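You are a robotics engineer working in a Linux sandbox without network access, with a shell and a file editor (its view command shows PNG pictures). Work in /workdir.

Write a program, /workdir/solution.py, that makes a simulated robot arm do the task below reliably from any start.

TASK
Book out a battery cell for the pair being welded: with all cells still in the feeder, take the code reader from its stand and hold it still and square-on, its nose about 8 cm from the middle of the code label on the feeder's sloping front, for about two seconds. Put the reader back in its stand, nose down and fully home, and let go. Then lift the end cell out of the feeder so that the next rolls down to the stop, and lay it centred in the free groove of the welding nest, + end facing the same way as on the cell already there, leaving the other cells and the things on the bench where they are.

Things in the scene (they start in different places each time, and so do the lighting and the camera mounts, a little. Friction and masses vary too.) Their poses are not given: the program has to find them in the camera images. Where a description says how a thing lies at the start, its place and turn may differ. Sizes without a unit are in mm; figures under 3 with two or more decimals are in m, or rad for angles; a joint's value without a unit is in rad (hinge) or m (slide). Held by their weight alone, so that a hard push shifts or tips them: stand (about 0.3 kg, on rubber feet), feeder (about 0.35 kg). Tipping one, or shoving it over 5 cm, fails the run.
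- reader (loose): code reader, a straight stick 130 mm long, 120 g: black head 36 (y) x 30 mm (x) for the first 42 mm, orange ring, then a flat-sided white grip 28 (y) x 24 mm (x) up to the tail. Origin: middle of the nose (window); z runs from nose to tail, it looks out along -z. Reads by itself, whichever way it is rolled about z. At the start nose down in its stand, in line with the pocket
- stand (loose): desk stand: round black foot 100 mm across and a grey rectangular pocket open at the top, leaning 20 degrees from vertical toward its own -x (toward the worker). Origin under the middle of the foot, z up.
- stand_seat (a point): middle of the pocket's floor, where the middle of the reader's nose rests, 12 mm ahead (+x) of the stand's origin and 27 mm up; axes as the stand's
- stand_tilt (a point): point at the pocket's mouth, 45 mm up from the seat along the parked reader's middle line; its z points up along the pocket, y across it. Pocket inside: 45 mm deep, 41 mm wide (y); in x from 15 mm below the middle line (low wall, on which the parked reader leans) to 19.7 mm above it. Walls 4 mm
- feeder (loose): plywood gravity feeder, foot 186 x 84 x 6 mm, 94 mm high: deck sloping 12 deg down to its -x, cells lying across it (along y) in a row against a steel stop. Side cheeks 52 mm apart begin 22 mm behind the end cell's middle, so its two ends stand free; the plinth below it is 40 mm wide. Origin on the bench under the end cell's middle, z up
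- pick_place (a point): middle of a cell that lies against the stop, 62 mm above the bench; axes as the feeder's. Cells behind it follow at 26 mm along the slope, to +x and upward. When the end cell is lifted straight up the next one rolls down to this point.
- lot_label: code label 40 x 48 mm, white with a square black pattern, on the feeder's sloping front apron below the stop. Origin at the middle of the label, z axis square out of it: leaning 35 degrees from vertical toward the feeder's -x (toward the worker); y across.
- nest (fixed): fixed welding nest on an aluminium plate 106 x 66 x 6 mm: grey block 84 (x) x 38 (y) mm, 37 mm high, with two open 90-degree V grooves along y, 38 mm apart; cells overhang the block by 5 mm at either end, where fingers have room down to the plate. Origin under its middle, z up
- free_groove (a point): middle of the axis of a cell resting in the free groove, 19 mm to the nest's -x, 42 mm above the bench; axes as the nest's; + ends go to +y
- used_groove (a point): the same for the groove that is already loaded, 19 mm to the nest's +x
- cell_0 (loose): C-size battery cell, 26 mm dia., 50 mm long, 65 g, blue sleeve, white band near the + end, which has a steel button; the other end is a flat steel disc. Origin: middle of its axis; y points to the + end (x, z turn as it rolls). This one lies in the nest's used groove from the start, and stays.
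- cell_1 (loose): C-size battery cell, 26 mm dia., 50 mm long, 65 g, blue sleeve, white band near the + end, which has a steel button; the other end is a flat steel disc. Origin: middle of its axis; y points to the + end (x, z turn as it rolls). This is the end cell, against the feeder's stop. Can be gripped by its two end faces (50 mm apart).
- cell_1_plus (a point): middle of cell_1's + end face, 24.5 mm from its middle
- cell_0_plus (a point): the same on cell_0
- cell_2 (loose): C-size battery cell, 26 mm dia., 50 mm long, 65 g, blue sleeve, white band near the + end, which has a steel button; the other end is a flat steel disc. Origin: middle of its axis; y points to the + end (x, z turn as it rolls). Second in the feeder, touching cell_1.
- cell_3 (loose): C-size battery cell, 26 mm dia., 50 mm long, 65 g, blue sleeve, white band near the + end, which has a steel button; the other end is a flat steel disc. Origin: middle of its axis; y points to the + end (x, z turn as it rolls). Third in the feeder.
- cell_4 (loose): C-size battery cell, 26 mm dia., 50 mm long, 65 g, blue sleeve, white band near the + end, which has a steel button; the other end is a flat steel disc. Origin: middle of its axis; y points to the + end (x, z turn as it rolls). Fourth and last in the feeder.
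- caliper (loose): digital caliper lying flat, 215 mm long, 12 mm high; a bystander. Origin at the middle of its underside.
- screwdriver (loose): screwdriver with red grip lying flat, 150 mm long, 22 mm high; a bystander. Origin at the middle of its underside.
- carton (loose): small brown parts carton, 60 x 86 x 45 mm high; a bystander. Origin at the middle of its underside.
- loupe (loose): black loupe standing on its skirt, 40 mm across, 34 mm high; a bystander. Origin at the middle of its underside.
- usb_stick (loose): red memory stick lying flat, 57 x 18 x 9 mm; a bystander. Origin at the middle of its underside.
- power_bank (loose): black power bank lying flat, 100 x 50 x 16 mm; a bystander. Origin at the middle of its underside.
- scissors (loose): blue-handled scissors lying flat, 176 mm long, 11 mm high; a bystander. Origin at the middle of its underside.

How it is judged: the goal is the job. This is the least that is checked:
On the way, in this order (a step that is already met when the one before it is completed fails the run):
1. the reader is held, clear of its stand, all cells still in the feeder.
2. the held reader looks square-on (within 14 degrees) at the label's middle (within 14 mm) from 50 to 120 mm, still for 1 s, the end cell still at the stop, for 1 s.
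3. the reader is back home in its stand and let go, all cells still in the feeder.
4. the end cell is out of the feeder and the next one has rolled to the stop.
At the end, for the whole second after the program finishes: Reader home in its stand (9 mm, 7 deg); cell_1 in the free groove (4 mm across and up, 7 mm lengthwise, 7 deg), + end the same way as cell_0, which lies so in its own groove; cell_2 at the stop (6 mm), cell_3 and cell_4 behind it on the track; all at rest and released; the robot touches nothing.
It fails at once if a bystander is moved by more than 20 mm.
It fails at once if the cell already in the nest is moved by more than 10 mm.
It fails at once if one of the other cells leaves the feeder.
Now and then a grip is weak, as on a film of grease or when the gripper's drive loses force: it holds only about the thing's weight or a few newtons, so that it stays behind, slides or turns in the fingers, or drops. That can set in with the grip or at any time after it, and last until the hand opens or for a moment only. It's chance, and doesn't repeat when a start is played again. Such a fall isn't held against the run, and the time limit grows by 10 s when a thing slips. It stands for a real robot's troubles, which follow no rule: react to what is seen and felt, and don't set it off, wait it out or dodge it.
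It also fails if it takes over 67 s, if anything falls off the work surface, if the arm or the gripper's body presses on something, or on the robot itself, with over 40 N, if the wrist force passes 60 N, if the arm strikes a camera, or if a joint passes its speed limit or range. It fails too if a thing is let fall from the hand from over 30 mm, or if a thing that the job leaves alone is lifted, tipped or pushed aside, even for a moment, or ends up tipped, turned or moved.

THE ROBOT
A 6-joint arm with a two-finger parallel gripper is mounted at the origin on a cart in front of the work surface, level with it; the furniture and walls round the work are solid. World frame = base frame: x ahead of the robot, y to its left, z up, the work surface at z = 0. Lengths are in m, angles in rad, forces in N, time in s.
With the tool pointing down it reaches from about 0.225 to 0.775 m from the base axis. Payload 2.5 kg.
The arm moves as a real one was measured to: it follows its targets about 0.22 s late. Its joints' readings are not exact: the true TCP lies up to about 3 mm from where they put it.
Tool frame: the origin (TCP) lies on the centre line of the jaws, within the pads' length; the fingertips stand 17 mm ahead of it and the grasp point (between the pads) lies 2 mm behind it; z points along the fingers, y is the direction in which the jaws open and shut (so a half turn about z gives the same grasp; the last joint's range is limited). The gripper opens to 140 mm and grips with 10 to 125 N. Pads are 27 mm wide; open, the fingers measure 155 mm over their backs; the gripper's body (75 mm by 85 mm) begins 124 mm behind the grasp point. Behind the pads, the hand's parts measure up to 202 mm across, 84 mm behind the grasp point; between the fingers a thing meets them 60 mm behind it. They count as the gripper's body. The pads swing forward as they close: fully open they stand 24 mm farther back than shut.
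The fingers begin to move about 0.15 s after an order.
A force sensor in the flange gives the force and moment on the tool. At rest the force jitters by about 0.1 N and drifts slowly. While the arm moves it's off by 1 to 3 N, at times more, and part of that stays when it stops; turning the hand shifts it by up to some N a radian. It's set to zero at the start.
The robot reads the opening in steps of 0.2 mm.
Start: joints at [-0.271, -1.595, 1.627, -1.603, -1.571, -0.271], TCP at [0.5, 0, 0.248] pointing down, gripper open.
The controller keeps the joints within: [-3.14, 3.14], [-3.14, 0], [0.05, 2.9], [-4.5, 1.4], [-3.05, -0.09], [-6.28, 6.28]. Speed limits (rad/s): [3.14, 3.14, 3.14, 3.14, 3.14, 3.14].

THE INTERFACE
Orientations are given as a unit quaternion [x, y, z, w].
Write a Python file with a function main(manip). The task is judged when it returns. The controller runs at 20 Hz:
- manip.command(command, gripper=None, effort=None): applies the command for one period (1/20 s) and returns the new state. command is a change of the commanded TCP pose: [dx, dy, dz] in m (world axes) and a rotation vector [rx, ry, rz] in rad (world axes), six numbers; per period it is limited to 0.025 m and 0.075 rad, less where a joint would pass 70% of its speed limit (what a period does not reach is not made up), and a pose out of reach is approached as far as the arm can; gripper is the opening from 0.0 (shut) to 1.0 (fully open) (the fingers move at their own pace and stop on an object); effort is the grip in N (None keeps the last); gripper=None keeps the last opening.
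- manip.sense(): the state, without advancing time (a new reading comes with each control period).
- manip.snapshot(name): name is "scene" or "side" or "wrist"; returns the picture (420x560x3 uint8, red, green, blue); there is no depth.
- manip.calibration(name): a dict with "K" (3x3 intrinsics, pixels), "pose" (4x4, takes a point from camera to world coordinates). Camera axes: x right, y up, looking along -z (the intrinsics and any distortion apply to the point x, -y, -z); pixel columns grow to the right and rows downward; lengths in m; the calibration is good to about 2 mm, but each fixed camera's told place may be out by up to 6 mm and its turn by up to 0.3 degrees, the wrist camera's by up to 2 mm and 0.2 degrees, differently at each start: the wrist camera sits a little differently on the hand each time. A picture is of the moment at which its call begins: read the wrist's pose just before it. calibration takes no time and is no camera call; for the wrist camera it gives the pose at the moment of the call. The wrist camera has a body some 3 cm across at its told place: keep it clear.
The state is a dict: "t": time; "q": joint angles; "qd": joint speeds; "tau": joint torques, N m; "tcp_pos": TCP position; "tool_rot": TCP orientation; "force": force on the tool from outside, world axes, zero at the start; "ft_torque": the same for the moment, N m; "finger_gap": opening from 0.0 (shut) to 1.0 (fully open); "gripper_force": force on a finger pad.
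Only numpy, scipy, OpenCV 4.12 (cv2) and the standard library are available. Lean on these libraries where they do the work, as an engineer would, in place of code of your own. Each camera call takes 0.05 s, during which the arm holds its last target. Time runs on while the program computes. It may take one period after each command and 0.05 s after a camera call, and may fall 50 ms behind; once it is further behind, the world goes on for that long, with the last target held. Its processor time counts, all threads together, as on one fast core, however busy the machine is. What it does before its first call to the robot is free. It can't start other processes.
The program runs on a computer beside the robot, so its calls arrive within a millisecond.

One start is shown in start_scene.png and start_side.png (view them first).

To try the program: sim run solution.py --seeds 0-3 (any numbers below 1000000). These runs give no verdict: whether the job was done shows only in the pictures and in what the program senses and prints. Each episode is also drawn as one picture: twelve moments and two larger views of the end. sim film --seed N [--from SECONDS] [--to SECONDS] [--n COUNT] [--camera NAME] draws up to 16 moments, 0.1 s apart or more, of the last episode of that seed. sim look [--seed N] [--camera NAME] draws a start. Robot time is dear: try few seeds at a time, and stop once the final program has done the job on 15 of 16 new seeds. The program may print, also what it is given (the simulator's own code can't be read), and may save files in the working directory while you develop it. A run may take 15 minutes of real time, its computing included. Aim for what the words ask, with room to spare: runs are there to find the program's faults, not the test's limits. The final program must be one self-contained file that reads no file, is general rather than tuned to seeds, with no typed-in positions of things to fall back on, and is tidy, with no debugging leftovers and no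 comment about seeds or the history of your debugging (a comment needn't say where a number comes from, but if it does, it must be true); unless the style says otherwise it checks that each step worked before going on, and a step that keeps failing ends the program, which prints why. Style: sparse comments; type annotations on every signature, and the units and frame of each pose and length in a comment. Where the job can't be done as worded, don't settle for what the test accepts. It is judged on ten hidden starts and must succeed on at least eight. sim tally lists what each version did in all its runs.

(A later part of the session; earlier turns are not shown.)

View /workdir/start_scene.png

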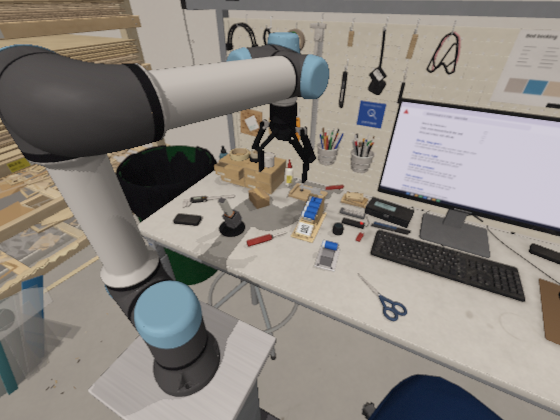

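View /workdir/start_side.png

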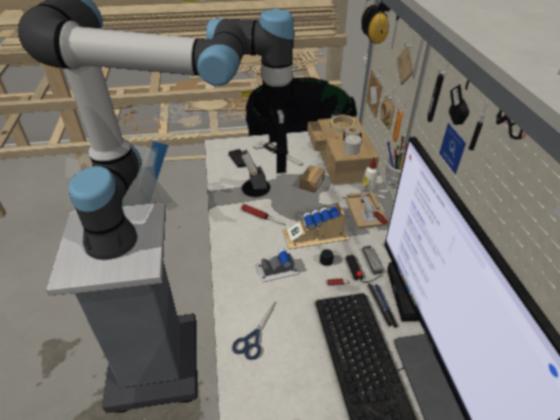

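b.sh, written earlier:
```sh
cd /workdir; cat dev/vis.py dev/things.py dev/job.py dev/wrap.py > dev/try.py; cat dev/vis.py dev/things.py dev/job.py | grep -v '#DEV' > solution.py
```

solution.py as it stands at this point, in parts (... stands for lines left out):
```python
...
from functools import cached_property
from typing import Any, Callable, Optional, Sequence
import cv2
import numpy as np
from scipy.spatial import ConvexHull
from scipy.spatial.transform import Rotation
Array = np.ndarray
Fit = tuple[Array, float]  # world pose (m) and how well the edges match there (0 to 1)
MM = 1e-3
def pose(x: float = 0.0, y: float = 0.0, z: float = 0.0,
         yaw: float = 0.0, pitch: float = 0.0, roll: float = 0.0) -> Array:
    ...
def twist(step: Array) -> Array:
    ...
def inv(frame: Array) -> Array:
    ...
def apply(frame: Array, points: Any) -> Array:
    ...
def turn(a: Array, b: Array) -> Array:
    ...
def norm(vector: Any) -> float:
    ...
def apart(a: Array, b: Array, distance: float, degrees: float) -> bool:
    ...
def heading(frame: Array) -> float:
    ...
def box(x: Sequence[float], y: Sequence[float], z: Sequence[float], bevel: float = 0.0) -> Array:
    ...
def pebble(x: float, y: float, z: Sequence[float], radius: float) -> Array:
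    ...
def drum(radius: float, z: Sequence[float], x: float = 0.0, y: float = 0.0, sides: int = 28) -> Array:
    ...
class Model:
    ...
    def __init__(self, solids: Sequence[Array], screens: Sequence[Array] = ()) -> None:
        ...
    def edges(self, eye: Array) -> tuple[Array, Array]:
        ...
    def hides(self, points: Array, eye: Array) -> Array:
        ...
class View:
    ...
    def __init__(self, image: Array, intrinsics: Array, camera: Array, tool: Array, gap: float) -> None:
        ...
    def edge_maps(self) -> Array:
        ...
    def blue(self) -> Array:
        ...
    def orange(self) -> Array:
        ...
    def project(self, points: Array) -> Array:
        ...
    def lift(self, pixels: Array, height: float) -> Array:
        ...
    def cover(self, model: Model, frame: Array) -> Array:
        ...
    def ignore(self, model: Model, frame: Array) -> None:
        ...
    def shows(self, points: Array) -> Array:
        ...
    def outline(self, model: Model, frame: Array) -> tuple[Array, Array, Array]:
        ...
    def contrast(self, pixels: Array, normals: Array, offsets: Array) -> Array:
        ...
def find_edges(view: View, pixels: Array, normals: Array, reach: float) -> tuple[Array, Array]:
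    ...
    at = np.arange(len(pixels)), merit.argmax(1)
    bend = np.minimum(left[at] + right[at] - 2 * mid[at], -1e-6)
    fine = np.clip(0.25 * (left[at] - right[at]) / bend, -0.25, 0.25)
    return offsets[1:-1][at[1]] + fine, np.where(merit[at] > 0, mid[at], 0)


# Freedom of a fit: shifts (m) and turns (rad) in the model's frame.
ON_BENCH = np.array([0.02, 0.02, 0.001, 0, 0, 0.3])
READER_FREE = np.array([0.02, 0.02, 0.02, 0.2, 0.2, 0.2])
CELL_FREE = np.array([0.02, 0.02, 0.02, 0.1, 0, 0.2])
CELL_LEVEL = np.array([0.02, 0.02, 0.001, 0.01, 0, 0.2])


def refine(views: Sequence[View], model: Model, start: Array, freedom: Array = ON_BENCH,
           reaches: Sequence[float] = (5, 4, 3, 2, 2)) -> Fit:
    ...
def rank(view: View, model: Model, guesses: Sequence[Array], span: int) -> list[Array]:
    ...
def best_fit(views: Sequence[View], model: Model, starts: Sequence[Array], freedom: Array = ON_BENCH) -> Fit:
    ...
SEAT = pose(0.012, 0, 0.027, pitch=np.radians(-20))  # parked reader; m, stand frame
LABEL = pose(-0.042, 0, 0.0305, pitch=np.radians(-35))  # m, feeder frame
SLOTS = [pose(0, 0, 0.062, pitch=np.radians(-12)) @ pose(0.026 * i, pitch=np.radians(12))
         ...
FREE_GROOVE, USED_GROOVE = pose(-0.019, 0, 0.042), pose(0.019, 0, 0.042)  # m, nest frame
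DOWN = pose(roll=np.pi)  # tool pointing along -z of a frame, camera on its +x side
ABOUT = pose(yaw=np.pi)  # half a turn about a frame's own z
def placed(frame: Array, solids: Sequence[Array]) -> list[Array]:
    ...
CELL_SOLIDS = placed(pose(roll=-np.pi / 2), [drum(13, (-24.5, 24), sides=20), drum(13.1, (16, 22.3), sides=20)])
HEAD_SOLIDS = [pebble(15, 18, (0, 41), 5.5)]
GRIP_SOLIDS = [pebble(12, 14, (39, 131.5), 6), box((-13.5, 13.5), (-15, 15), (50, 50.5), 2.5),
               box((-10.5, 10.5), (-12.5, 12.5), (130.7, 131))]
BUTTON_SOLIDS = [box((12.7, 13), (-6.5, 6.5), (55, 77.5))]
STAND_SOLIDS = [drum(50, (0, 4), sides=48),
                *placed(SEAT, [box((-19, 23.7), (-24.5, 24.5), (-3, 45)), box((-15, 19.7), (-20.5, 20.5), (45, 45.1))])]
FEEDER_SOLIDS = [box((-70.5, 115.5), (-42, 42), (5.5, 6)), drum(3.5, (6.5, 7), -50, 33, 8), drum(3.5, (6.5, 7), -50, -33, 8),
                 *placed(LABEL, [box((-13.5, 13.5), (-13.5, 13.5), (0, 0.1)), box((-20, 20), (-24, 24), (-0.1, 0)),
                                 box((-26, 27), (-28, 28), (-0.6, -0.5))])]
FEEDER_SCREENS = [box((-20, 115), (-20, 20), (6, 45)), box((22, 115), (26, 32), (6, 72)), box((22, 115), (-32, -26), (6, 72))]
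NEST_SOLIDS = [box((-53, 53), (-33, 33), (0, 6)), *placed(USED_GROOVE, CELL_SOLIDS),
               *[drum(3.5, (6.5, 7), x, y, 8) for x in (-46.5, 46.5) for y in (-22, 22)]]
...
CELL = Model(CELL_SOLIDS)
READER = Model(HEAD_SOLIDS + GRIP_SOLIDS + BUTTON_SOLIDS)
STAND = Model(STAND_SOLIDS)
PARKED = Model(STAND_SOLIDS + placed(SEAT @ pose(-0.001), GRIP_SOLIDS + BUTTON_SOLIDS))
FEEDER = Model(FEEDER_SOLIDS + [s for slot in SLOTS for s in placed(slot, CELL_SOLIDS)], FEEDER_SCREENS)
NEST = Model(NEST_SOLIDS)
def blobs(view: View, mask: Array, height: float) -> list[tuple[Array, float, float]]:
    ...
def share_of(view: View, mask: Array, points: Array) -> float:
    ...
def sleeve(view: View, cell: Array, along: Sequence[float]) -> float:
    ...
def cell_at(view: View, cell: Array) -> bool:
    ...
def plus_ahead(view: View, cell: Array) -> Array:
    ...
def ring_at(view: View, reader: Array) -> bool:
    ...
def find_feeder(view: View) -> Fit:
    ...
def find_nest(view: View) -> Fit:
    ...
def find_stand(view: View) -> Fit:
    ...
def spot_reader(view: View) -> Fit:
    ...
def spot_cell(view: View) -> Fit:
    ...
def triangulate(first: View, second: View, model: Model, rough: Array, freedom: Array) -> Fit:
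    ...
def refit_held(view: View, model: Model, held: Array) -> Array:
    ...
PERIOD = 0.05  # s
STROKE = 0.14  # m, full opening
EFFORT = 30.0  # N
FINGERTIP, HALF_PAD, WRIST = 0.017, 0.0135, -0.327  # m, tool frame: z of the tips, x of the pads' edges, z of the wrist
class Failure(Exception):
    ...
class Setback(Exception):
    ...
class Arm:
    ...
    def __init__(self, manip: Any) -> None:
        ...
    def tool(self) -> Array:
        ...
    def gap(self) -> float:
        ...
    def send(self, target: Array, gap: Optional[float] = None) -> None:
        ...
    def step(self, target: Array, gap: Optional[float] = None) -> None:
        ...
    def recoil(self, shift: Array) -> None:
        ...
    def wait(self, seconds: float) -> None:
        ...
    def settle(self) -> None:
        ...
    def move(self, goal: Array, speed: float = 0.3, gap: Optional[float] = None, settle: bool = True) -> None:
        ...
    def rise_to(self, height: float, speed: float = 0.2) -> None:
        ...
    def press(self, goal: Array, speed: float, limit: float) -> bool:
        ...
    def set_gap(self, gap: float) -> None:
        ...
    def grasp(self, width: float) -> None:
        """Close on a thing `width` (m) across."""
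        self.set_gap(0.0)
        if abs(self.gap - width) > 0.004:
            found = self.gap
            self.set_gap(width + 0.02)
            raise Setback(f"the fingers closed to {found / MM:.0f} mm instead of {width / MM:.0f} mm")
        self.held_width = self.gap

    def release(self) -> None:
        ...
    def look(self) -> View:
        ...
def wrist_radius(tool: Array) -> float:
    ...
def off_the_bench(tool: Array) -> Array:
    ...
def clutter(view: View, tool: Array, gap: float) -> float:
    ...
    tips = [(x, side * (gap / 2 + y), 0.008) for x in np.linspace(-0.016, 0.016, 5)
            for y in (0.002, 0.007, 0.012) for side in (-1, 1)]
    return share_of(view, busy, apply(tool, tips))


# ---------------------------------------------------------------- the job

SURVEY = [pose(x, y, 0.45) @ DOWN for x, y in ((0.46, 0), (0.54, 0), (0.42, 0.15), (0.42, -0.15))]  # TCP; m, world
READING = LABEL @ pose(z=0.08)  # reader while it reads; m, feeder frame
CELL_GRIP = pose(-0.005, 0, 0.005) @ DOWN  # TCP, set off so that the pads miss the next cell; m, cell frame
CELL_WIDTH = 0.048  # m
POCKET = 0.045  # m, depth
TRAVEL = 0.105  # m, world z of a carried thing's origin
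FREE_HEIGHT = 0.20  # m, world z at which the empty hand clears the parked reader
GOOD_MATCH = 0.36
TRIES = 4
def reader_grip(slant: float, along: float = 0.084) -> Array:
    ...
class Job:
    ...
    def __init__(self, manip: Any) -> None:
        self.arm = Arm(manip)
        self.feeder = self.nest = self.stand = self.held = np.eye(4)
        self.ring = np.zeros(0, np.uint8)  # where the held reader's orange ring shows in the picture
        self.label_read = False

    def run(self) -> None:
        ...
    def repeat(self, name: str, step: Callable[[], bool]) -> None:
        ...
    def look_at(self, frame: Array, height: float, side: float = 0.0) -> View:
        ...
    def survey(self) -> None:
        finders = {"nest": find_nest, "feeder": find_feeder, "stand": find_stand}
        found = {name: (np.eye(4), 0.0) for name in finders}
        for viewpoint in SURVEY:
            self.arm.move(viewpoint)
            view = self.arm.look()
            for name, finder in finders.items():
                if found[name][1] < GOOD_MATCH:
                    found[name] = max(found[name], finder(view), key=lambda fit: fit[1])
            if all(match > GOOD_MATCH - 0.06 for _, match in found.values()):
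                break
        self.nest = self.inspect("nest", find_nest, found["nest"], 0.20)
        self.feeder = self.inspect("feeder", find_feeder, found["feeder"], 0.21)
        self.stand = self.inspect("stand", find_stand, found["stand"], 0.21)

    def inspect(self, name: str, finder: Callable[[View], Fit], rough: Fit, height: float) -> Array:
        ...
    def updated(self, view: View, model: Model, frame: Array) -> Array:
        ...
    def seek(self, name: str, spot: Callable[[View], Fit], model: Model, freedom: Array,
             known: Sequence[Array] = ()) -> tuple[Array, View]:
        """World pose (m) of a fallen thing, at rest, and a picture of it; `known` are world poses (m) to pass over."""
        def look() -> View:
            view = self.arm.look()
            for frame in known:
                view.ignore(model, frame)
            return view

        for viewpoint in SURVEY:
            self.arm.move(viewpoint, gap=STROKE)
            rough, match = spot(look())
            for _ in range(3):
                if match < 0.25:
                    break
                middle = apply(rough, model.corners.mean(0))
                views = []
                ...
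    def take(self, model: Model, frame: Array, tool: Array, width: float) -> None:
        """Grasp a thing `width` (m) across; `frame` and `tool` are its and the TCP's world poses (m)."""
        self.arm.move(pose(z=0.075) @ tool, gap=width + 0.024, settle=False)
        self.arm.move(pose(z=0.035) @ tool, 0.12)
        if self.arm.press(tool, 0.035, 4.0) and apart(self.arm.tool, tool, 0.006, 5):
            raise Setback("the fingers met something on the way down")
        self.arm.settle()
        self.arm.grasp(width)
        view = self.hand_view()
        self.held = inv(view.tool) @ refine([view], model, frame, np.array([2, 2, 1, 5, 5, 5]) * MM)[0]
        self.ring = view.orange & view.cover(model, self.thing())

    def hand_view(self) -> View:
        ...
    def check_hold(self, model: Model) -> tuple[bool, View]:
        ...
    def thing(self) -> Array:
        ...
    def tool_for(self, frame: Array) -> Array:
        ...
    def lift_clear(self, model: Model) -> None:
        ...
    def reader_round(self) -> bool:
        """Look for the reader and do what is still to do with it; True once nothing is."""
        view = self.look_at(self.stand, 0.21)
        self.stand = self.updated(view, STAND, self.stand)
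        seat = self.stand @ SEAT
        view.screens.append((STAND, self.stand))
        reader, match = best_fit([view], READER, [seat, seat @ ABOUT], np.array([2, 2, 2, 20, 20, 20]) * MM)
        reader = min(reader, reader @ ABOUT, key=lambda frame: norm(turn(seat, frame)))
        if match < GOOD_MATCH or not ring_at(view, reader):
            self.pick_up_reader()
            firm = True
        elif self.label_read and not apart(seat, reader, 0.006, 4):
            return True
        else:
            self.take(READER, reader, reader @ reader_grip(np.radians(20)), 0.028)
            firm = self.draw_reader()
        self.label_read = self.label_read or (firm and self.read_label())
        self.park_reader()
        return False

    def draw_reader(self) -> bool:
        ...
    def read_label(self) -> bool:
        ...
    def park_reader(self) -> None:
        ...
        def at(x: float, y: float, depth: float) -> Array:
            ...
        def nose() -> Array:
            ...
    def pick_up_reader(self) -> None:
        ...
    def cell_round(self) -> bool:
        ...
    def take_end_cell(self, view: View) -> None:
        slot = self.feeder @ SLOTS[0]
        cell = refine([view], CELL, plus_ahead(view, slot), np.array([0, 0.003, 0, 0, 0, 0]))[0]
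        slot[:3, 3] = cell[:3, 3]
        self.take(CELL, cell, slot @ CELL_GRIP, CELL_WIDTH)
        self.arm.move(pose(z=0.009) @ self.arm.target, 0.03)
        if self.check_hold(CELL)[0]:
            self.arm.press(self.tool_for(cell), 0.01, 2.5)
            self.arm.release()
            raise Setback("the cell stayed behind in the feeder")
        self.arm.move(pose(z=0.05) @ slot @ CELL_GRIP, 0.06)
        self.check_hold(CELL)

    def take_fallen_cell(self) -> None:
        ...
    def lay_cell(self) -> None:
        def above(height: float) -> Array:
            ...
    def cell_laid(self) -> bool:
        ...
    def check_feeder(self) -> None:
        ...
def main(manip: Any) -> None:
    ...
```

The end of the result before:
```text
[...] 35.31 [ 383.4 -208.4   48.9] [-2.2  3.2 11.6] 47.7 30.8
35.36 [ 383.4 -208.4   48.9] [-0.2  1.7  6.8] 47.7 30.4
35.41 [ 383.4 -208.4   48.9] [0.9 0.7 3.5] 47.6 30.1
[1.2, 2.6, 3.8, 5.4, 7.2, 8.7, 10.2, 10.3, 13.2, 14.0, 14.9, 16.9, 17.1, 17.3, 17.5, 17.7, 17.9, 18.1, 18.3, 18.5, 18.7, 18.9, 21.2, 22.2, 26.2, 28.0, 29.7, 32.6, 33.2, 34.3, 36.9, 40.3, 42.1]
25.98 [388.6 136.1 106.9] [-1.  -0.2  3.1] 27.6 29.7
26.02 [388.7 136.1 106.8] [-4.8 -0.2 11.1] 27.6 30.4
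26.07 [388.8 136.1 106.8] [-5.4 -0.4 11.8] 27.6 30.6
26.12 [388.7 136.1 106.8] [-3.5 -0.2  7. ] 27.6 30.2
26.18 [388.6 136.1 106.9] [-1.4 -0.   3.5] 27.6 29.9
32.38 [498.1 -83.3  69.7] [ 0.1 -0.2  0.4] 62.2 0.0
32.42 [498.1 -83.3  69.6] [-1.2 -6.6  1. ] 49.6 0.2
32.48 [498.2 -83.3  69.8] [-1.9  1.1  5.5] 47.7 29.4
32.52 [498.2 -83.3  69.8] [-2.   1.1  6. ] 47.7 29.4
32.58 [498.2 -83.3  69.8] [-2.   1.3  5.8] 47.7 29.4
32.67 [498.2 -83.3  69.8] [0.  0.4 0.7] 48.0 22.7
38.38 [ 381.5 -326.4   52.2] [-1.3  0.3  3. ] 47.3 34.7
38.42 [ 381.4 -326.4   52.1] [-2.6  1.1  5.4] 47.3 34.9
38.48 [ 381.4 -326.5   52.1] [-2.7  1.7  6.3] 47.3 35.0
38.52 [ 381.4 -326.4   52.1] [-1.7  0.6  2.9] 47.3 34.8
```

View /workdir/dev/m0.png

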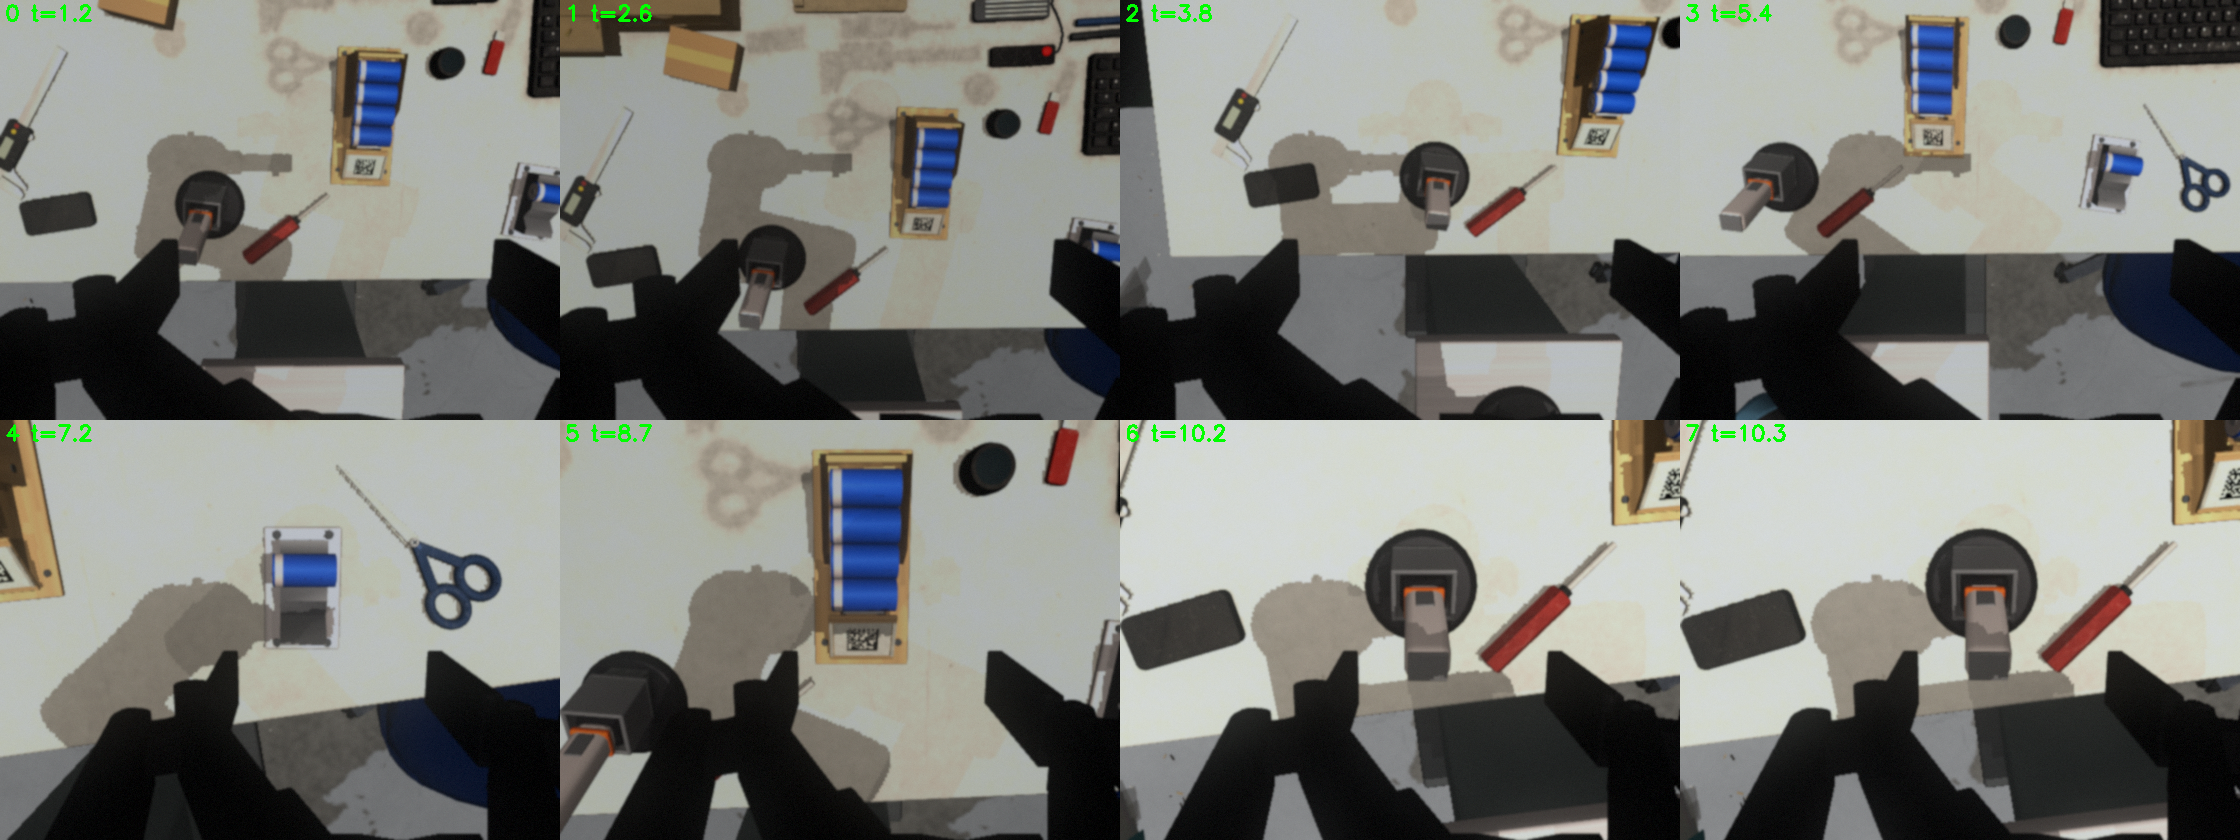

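```bash
cd /workdir; cat > dev/ed.py <<'E'
def sub(s,a,b):
    assert a in s,a
    return s.replace(a,b)
def between(s,a,b,new):
    i=s.index(a);j=s.index(b,i);return s[:i]+new+s[j:]
def rd(n): return open(f'/workdir/dev/{n}.py').read()
def wr(n,s): open(f'/workdir/dev/{n}.py','w').write(s)
E
cd dev; python3 - <<'E'
from ed import *
s=rd('vis'); s=sub(s,'[0.02, 0.02, 0.001, 0, 0, 0.3]','[0.02, 0.02, 0, 0, 0, 0.3]'); wr('vis',s)
j=rd('job')
j=sub(j,'((0.46, 0), (0.54, 0), (0.42, 0.15), (0.42, -0.15))','((0.46, -0.02), (0.43, 0.14), (0.43, -0.18), (0.55, -0.02))')
j=sub(j,'''        for viewpoint in SURVEY:
            self.arm.move(viewpoint)
''','''        viewpoints = list(SURVEY)
        while viewpoints:
            self.arm.move(viewpoints.pop(0))
''')
j=sub(j,'''            if all(match > GOOD_MATCH - 0.06 for _, match in found.values()):
                break
''','''            seen = [frame[:2, 3] for frame, match in found.values() if match > GOOD_MATCH - 0.04]
            if len(seen) == len(finders):
                break
            viewpoints.sort(key=lambda viewpoint: -sum(norm(viewpoint[:2, 3] - place) for place in seen))
''')
j=sub(j,'''        self.set_gap(0.0)
        if abs''','''        for spare in (0.008, 0.008, 0.006, 0.004, 0.0025, 0.001, -0.001):
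            self.step(self.target, width + spare)
        self.set_gap(0.0)
        if abs''')
j=sub(j,'''        self.arm.move(pose(z=0.075) @ tool, gap''','''        tool = tool @ pose(y=-self.jaw_middle)
        self.arm.move(pose(z=0.075) @ tool, gap''')
j=sub(j,'''        self.label_read = False
''','''        self.jaw_middle = 0.0  # m, tool y at which the camera sees the middle of the jaws
        self.label_read = False
''')
j=sub(j,'''            firm = self.draw_reader()
''','''            self.jaw_middle = apply(self.held, [0, 0, 0.08])[1]
            firm = self.draw_reader()
''')
j=sub(j,"self.arm.move(pose(z=0.05) @ slot @ CELL_GRIP, 0.06)","self.arm.move(pose(z=0.04) @ self.arm.target, 0.06)")
j=sub(j,'view = self.look_at(self.stand, 0.21)','view = self.look_at(self.stand, 0.21)')
wr('job',j)
E
sh b.sh; cd ..; sim run dev/try.py --seeds 16-23 | grep -v -E "updated|drawn"
```

```text
seed 16: ran (39.4 s, 0.75 s of it while the program computed)
  peaks (forces smoothed over 0.04 s; joint_speed as a share of its limit): {'wrist_N': 13.07, 'joint_speed': 0.43}
  printed:
    dev/log/20757_c59d.pkl
    survey [ 508.8 -167.1    0. ][17.1  0.   0. ] 0.41 [571.4 -27.1   0. ][0.2 0.  0. ] 0.55 [442.9 175.3   0. ][-0.1  0.   0. ] 0.65
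    nest [ 509.4 -168.1   -0. ][17.4  0.   0. ] 0.41
    feeder [572.4 -27.6   0. ][0.5 0.  0. ] 0.53
    stand [445.1 174.6   0. ][-0.  0.  0.] 0.61
    parked [-1.  -0.1  0.1][ 0.1  0.  -0.1] 0.59
    take [29.1  1.4 78.8][  0.  20. 180.] 0.65 t=9.2 f=30.5
    read [-1.   0.2 80.6][-0.2  0.  -0.1] 0.00 t=14.9
    nose [ 1.2 -0.   0.3][0. 0. 0.] 1.00
    parked [-0.3 -0.2  0.7][ 0.  -1.5 -0.2] 0.57
    take [4.9 0.8 5.2][  -0.   -0. -180.] 0.52 t=28.9 f=30.1
    refit [5.9 0.7 3.2][  -0.   -0. -180.] 0.57 [6.  0.7 3.1][  -0.   -0. -180.] 0.57
    refit [5.7 0.7 3.7][  -0.   -0. -180.] 0.57 [5.7 0.7 3.6][  -0.   -0. -180.] 0.57
    refit [5.2 0.8 4.6][  -0.   -0. -180.] 0.61 [5.3 0.8 4.2][  -0.   -0. -180.] 0.61
    laid [-0.4 -0.2  0.2][-0.  0. -0.] 0.00
    final [-0.1  0.1  0.1][-0.2 -0.  -0. ] 0.57
    Done: label read, reader home, cell in the nest, next cell at the stop.
seed 17: ran (40.27 s, 1.02 s of it while the program computed)
  peaks (forces smoothed over 0.04 s; joint_speed as a share of its limit): {'wrist_N': 15.12, 'joint_speed': 0.35}
  printed:
    dev/log/20757_b97e.pkl
    survey [ 502.  -229.8    0. ][4.6 0.  0. ] 0.52 [551.1 -54.4  -0. ][-3.5  0.   0. ] 0.58 [412.3 197.6  -0. ][4.7 0.  0. ] 0.66
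    nest [ 502.1 -229.3   -0. ][4.7 0.  0. ] 0.51
    feeder [551.6 -54.6   0. ][-3.2  0.   0. ] 0.55
    stand [414.3 197.   -0. ][5.3 0.  0. ] 0.66
    parked [-0.6  0.2  0.4][-0.  -0.2  0.1] 0.61
    take [28.8  1.3 78.8][  -0.    19.9 -179.9] 0.65 t=9.6 f=30.3
    read [-1.2  0.2 80.6][-0.1  0.  -0.1] 0.00 t=15.4
    nose [ 1.2 -0.   0.6][0. 0. 0.] 1.00
    parked [-1.5 -0.1  0.5][ 0.  -0.4 -0. ] 0.55
    take [4.6 0.9 5.1][  0.  -0. 180.] 0.52 t=29.8 f=29.9
    refit [5.9 0.7 2.6][  0.  -0. 180.] 0.59 [5.9 0.7 2.4][  0.  -0. 180.] 0.59
    refit [5.8 0.7 2.8][  0.  -0. 180.] 0.62 [5.8 0.8 2.8][  0.  -0. 180.] 0.62
    refit [5.2 0.8 3.9][  0.  -0. 180.] 0.67 [5.2 0.8 3.9][  0.  -0. 180.] 0.67
    laid [-0.3 -0.1  2.9][-0.  0. -0.] 0.00
    final [-0.   0.4  0.1][-0.2 -0.  -0. ] 0.68
    Done: label read, reader home, cell in the nest, next cell at the stop.
seed 18: ran (41.43 s, 0.88 s of it while the program computed)
  peaks (forces smoothed over 0.04 s; joint_speed as a share of its limit): {'wrist_N': 15.7, 'joint_speed': 0.35}
  printed:
    dev/log/20757_af93.pkl
    survey [ 403.1 -261.4   -0. ][-16.8   0.    0. ] 0.49 [525.2  67.8  -0. ][6.4 0.  0. ] 0.54 [400.7 241.1   0. ][7.2 0.  0. ] 0.68
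    nest [ 402.7 -260.2    0. ][-16.7   0.    0. ] 0.43
    feeder [526.3  66.7  -0. ][6.6 0.  0. ] 0.53
    stand [403.1 239.8  -0. ][7.9 0.  0. ] 0.61
    parked [-0.3  0.1  0.4][-0.2 -0.3  0. ] 0.60
    take [28.9  1.8 78.8][  -0.    19.9 -179.9] 0.62 t=10.0 f=30.9
    read [-1.1  0.1 80.6][-0.2  0.  -0.1] 0.00 t=15.5
    nose [ 1.2 -0.   0.5][0. 0. 0.] 1.00
    parked [-1.1 -0.   0.6][179.9  -0.    0.1] 0.54
    take [5.  1.4 5.1][   0.   -0. -180.] 0.52 t=29.3 f=29.9
    refit [6.  1.3 3.1][   0.   -0. -180.] 0.62 [6.  1.3 3. ][   0.   -0. -180.] 0.62
    refit [5.7 1.4 3.6][   0.   -0. -180.] 0.62 [5.7 1.4 3.4][   0.   -0. -180.] 0.62
    refit [5.6 1.4 3.6][   0.   -0. -180.] 0.66 [5.6 1.4 3.6][   0.   -0. -180.] 0.66
    laid [-0.4 -0.1  0.5][-0.  0. -0.] 0.00
    final [-0.4  0.4  0.1][-0.3 -0.  -0. ] 0.64
    Done: label read, reader home, cell in the nest, next cell at the stop.
seed 19: ran (38.51 s, 0.61 s of it while the program computed)
  peaks (forces smoothed over 0.04 s; joint_speed as a share of its limit): {'wrist_N': 15.9, 'joint_speed': 0.35}
  printed:
    dev/log/20757_8a98.pkl
    survey [ 445.6 -198.    -0. ][-11.2   0.    0. ] 0.46 [522.5 -42.3   0. ][-13.7   0.    0. ] 0.52 [424. 128.  -0.][-7.2  0.   0. ] 0.59
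    nest [ 445.  -198.4    0. ][-11.   0.   0.] 0.44
    feeder [523.1 -42.6   0. ][-13.6   0.    0. ] 0.55
    stand [424.9 127.6   0. ][-6.8  0.   0. ] 0.62
    parked [-0.9 -0.1  0.3][ 0.1 -0.1  0.1] 0.62
    take [28.7  0.4 79. ][  -0.    19.9 -179.9] 0.67 t=9.1 f=30.1
    read [-0.9  0.3 80.4][-0.2  0.  -0.1] 0.00 t=14.5
    nose [1.2 0.  0.3][0. 0. 0.] 1.00
    parked [-1.2 -0.1  0.7][ 0.  -1.  -0.2] 0.51
    take [5.  0.1 5.1][   0.   -0. -180.] 0.54 t=27.8 f=29.9
    refit [ 5.8 -0.   4. ][   0.   -0. -180.] 0.63 [ 5.9 -0.1  3.9][   0.   -0. -180.] 0.64
    refit [5.2 0.  5. ][   0.   -0. -180.] 0.67 [5.1 0.  5.3][   0.   -0. -180.] 0.67
    refit [5.1 0.  5.2][   0.   -0. -180.] 0.71 [5.2 0.  5. ][   0.   -0. -180.] 0.71
    laid [-0.2 -0.   0.2][ 0.  0. -0.] 0.00
    final [-0.1  0.4 -0. ][-0.4  0.   0. ] 0.65
    Done: label read, reader home, cell in the nest, next cell at the stop.
seed 20: ran (49.21 s, 1.51 s of it while the program computed)
  peaks (forces smoothed over 0.04 s; joint_speed as a share of its limit): {'wrist_N': 13.9, 'joint_speed': 0.35}
  printed:
    dev/log/20853_3c02.pkl
    survey [ 481.5 -152.5    0. ][-8.4  0.   0. ] 0.44 [556.1 116.3   0. ][0.8 0.  0. ] 0.46 [458.3 307.2   0. ][17.  0.  0.] 0.66
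    nest [ 481.5 -152.8   -0. ][-8.5  0.   0. ] 0.39
    feeder [557.2 115.1   0. ][1.3 0.  0. ] 0.52
    stand [462.  305.1   0. ][17.1  0.   0. ] 0.59
    parked [-0.9 -0.4  0.3][-0.1  0.1 -0.3] 0.55
    take [29.2  1.5 78.7][   0.    20.  -179.9] 0.62 t=9.7 f=6.3
    refit [34.4  1.3 80. ][   0.    22.8 -179.9] 0.27 [33.8  1.3 95.9][   0.    19.1 -179.9] 0.64
    The thing moved in the fingers by 10.4 s.
    refit [32.1  1.3 91.1][   0.    19.1 -179.9] 0.64 [32.   1.3 91. ][   0.    19.1 -179.9] 0.64
    The thing moved in the fingers by 13.1 s.
    nose [-0.5 -0.   1.3][0. 0. 0.] 0.00
    parked [-1.  -0.3  0.2][ 0.   0.4 -0.3] 0.56
    take [29.2  1.5 78.9][   0.    19.9 -179.9] 0.63 t=18.3 f=30.3
    read [-0.7  0.1 80.4][-0.3  0.  -0.2] 0.00 t=23.8
    nose [ 1.2 -0.   0.3][0. 0. 0.] 1.00
    parked [-1.4  0.1  0.8][-0.1 -0.7 -0.4] 0.51
    take [4.9 1.2 5.1][  -0.   -0. -180.] 0.52 t=37.5 f=30.0
    refit [5.5 1.1 3.9][  -0.   -0. -180.] 0.62 [5.5 1.1 3.8][  -0.   -0. -180.] 0.62
    refit [5.2 1.1 4.5][  -0.   -0. -180.] 0.64 [5.2 1.1 4.4][  -0.   -0. -180.] 0.64
    refit [5.1 1.1 4.6][  -0.   -0. -180.] 0.67 [5.2 1.1 4.3][   0.   -0. -180.] 0.67
    laid [-0.3 -0.1  0.2][-0.  0. -0.] 0.00
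    final [-0.8  0.5  0.1][-0.2 -0.  -0. ] 0.64
    Done: label read, reader home, cell in the nest, next cell at the stop.
seed 21: ran (40.13 s, 0.78 s of it while the program computed)
  peaks (forces smoothed over 0.04 s; joint_speed as a share of its limit): {'wrist_N': 12.26, 'joint_speed': 0.45}
  printed:
    dev/log/20854_e53a.pkl
    survey [ 491.9 -183.9    0. ][7.5 0.  0. ] 0.46 [590.1 -45.7  -0. ][-11.2   0.    0. ] 0.55 [483.7 200.3  -0. ][-10.3   0.    0. ] 0.65
    nest [ 491.8 -183.9   -0. ][7.7 0.  0. ] 0.48
    feeder [590.4 -45.9   0. ][-11.1   0.    0. ] 0.55
    stand [485.3 199.9  -0. ][-10.3   0.    0. ] 0.68
    parked [-0.8 -0.2  0.2][180.    0.1   0.1] 0.65
    take [28.8  1.8 79. ][ -0.   19.9 180. ] 0.64 t=9.4 f=30.6
    read [-1.3  0.1 80.7][-0.2  0.  -0.1] 0.00 t=15.2
    nose [ 1.1 -0.   0.2][0. 0. 0.] 1.00
    parked [-1.2 -0.2  0.9][ 0.1 -0.9 -0.2] 0.58
    take [4.7 1.3 5.1][  -0.   -0. -180.] 0.58 t=29.3 f=30.0
    refit [5.9 1.2 3.3][  -0.   -0. -180.] 0.64 [5.9 1.2 3.2][  -0.   -0. -180.] 0.64
    refit [5.3 1.3 4.3][  -0.   -0. -180.] 0.61 [5.3 1.3 4.2][  -0.   -0. -180.] 0.61
    refit [5.  1.3 5. ][  -0.   -0. -180.] 0.67 [5.1 1.2 4.7][  -0.   -0. -180.] 0.68
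    laid [-0.4 -0.2  0.2][-0.  0. -0.] 0.00
    final [0.1 0.3 0.1][-0.5 -0.  -0. ] 0.64
    Done: label read, reader home, cell in the nest, next cell at the stop.
seed 22: ran (38.63 s, 0.63 s of it while the program computed)
  peaks (forces smoothed over 0.04 s; joint_speed as a share of its limit): {'wrist_N': 17.47, 'joint_speed': 0.35}
  printed:
    dev/log/20857_a92c.pkl
    survey [506.9 138.7  -0. ][7.3 0.  0. ] 0.47 [574.2 -11.2  -0. ][14.4  0.   0. ] 0.56 [ 499.7 -191.     0. ][10.5  0.   0. ] 0.66
    nest [508.8 138.3   0. ][7.6 0.  0. ] 0.41
    feeder [575.7 -12.4   0. ][14.5  0.   0. ] 0.56
    stand [ 499.  -191.7   -0. ][10.6  0.   0. ] 0.64
    parked [-1.1 -0.1  0.3][-0.1  0.  -0.2] 0.62
    take [28.8  1.7 79.1][   0.    19.9 -180. ] 0.67 t=9.0 f=30.3
    read [-0.8 -0.1 80.3][-0.1  0.  -0. ] 0.00 t=14.4
    nose [1.1 0.  0.1][0. 0. 0.] 1.00
    parked [-1.5  0.3  0.3][-0.1 -0.4 -0.4] 0.54
    take [5.3 1.3 5.2][   0.   -0. -180.] 0.54 t=27.9 f=30.1
    refit [6.1 1.2 4.2][   0.   -0. -180.] 0.64 [6.  1.2 4.4][   0.   -0. -180.] 0.64
    refit [5.5 1.2 5.1][   0.   -0. -180.] 0.67 [5.6 1.3 5. ][   0.   -0. -180.] 0.68
    refit [5.4 1.3 5.6][   0.   -0. -180.] 0.69 [5.3 1.3 5.9][   0.   -0. -180.] 0.69
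    laid [-0.3 -0.  -0. ][ 0.  0. -0.] 0.00
    final [ 0.2  0.3 -0. ][-0.5  0.   0. ] 0.66
    Done: label read, reader home, cell in the nest, next cell at the stop.
seed 23: ran (42.12 s, 0.92 s of it while the program computed)
  peaks (forces smoothed over 0.04 s; joint_speed as a share of its limit): {'wrist_N': 11.37, 'joint_speed': 0.35}
  printed:
    dev/log/20858_b72a.pkl
    survey [ 364.2 -241.2    0. ][-2.2  0.   0. ] 0.44 [586.3  12.2   0. ][-6.1  0.   0. ] 0.58 [506.6 253.1  -0. ][2.6 0.  0. ] 0.66
    nest [ 364.9 -239.9    0. ][-2.1  0.   0. ] 0.50
    feeder [587.2  11.8   0. ][-6.  0.  0.] 0.52
    stand [508.9 252.    0. ][3.2 0.  0. ] 0.65
    parked [-0.9  0.2  0.4][-0.4 -0.   0.2] 0.61
    take [29.1  1.9 78.7][   0.    20.  -179.9] 0.65 t=10.1 f=30.5
    read [-1.2 -0.1 80.7][-0.1  0.  -0.1] 0.00 t=15.9
    nose [1.2 0.  0.5][0. 0. 0.] 1.00
    parked [-1.3  0.1  0.9][-0.1 -0.9 -0.1] 0.53
    take [5.1 1.4 5.2][  0.  -0. 180.] 0.55 t=29.9 f=30.0
    refit [6.2 1.3 2.9][  0.  -0. 180.] 0.58 [6.3 1.3 2.7][  0.  -0. 180.] 0.59
    refit [5.9 1.4 3.5][  0.  -0. 180.] 0.71 [6.  1.3 3.2][  0.  -0. 180.] 0.72
    refit [5.8 1.3 3.8][  0.  -0. 180.] 0.69 [5.8 1.3 3.8][  0.  -0. 180.] 0.69
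    laid [-0.3 -0.1  0.5][-0.  0. -0.] 0.00
    final [-0.3  0.2  0. ][-0.3 -0.  -0. ] 0.69
    Done: label read, reader home, cell in the nest, next cell at the stop.
8 run
```

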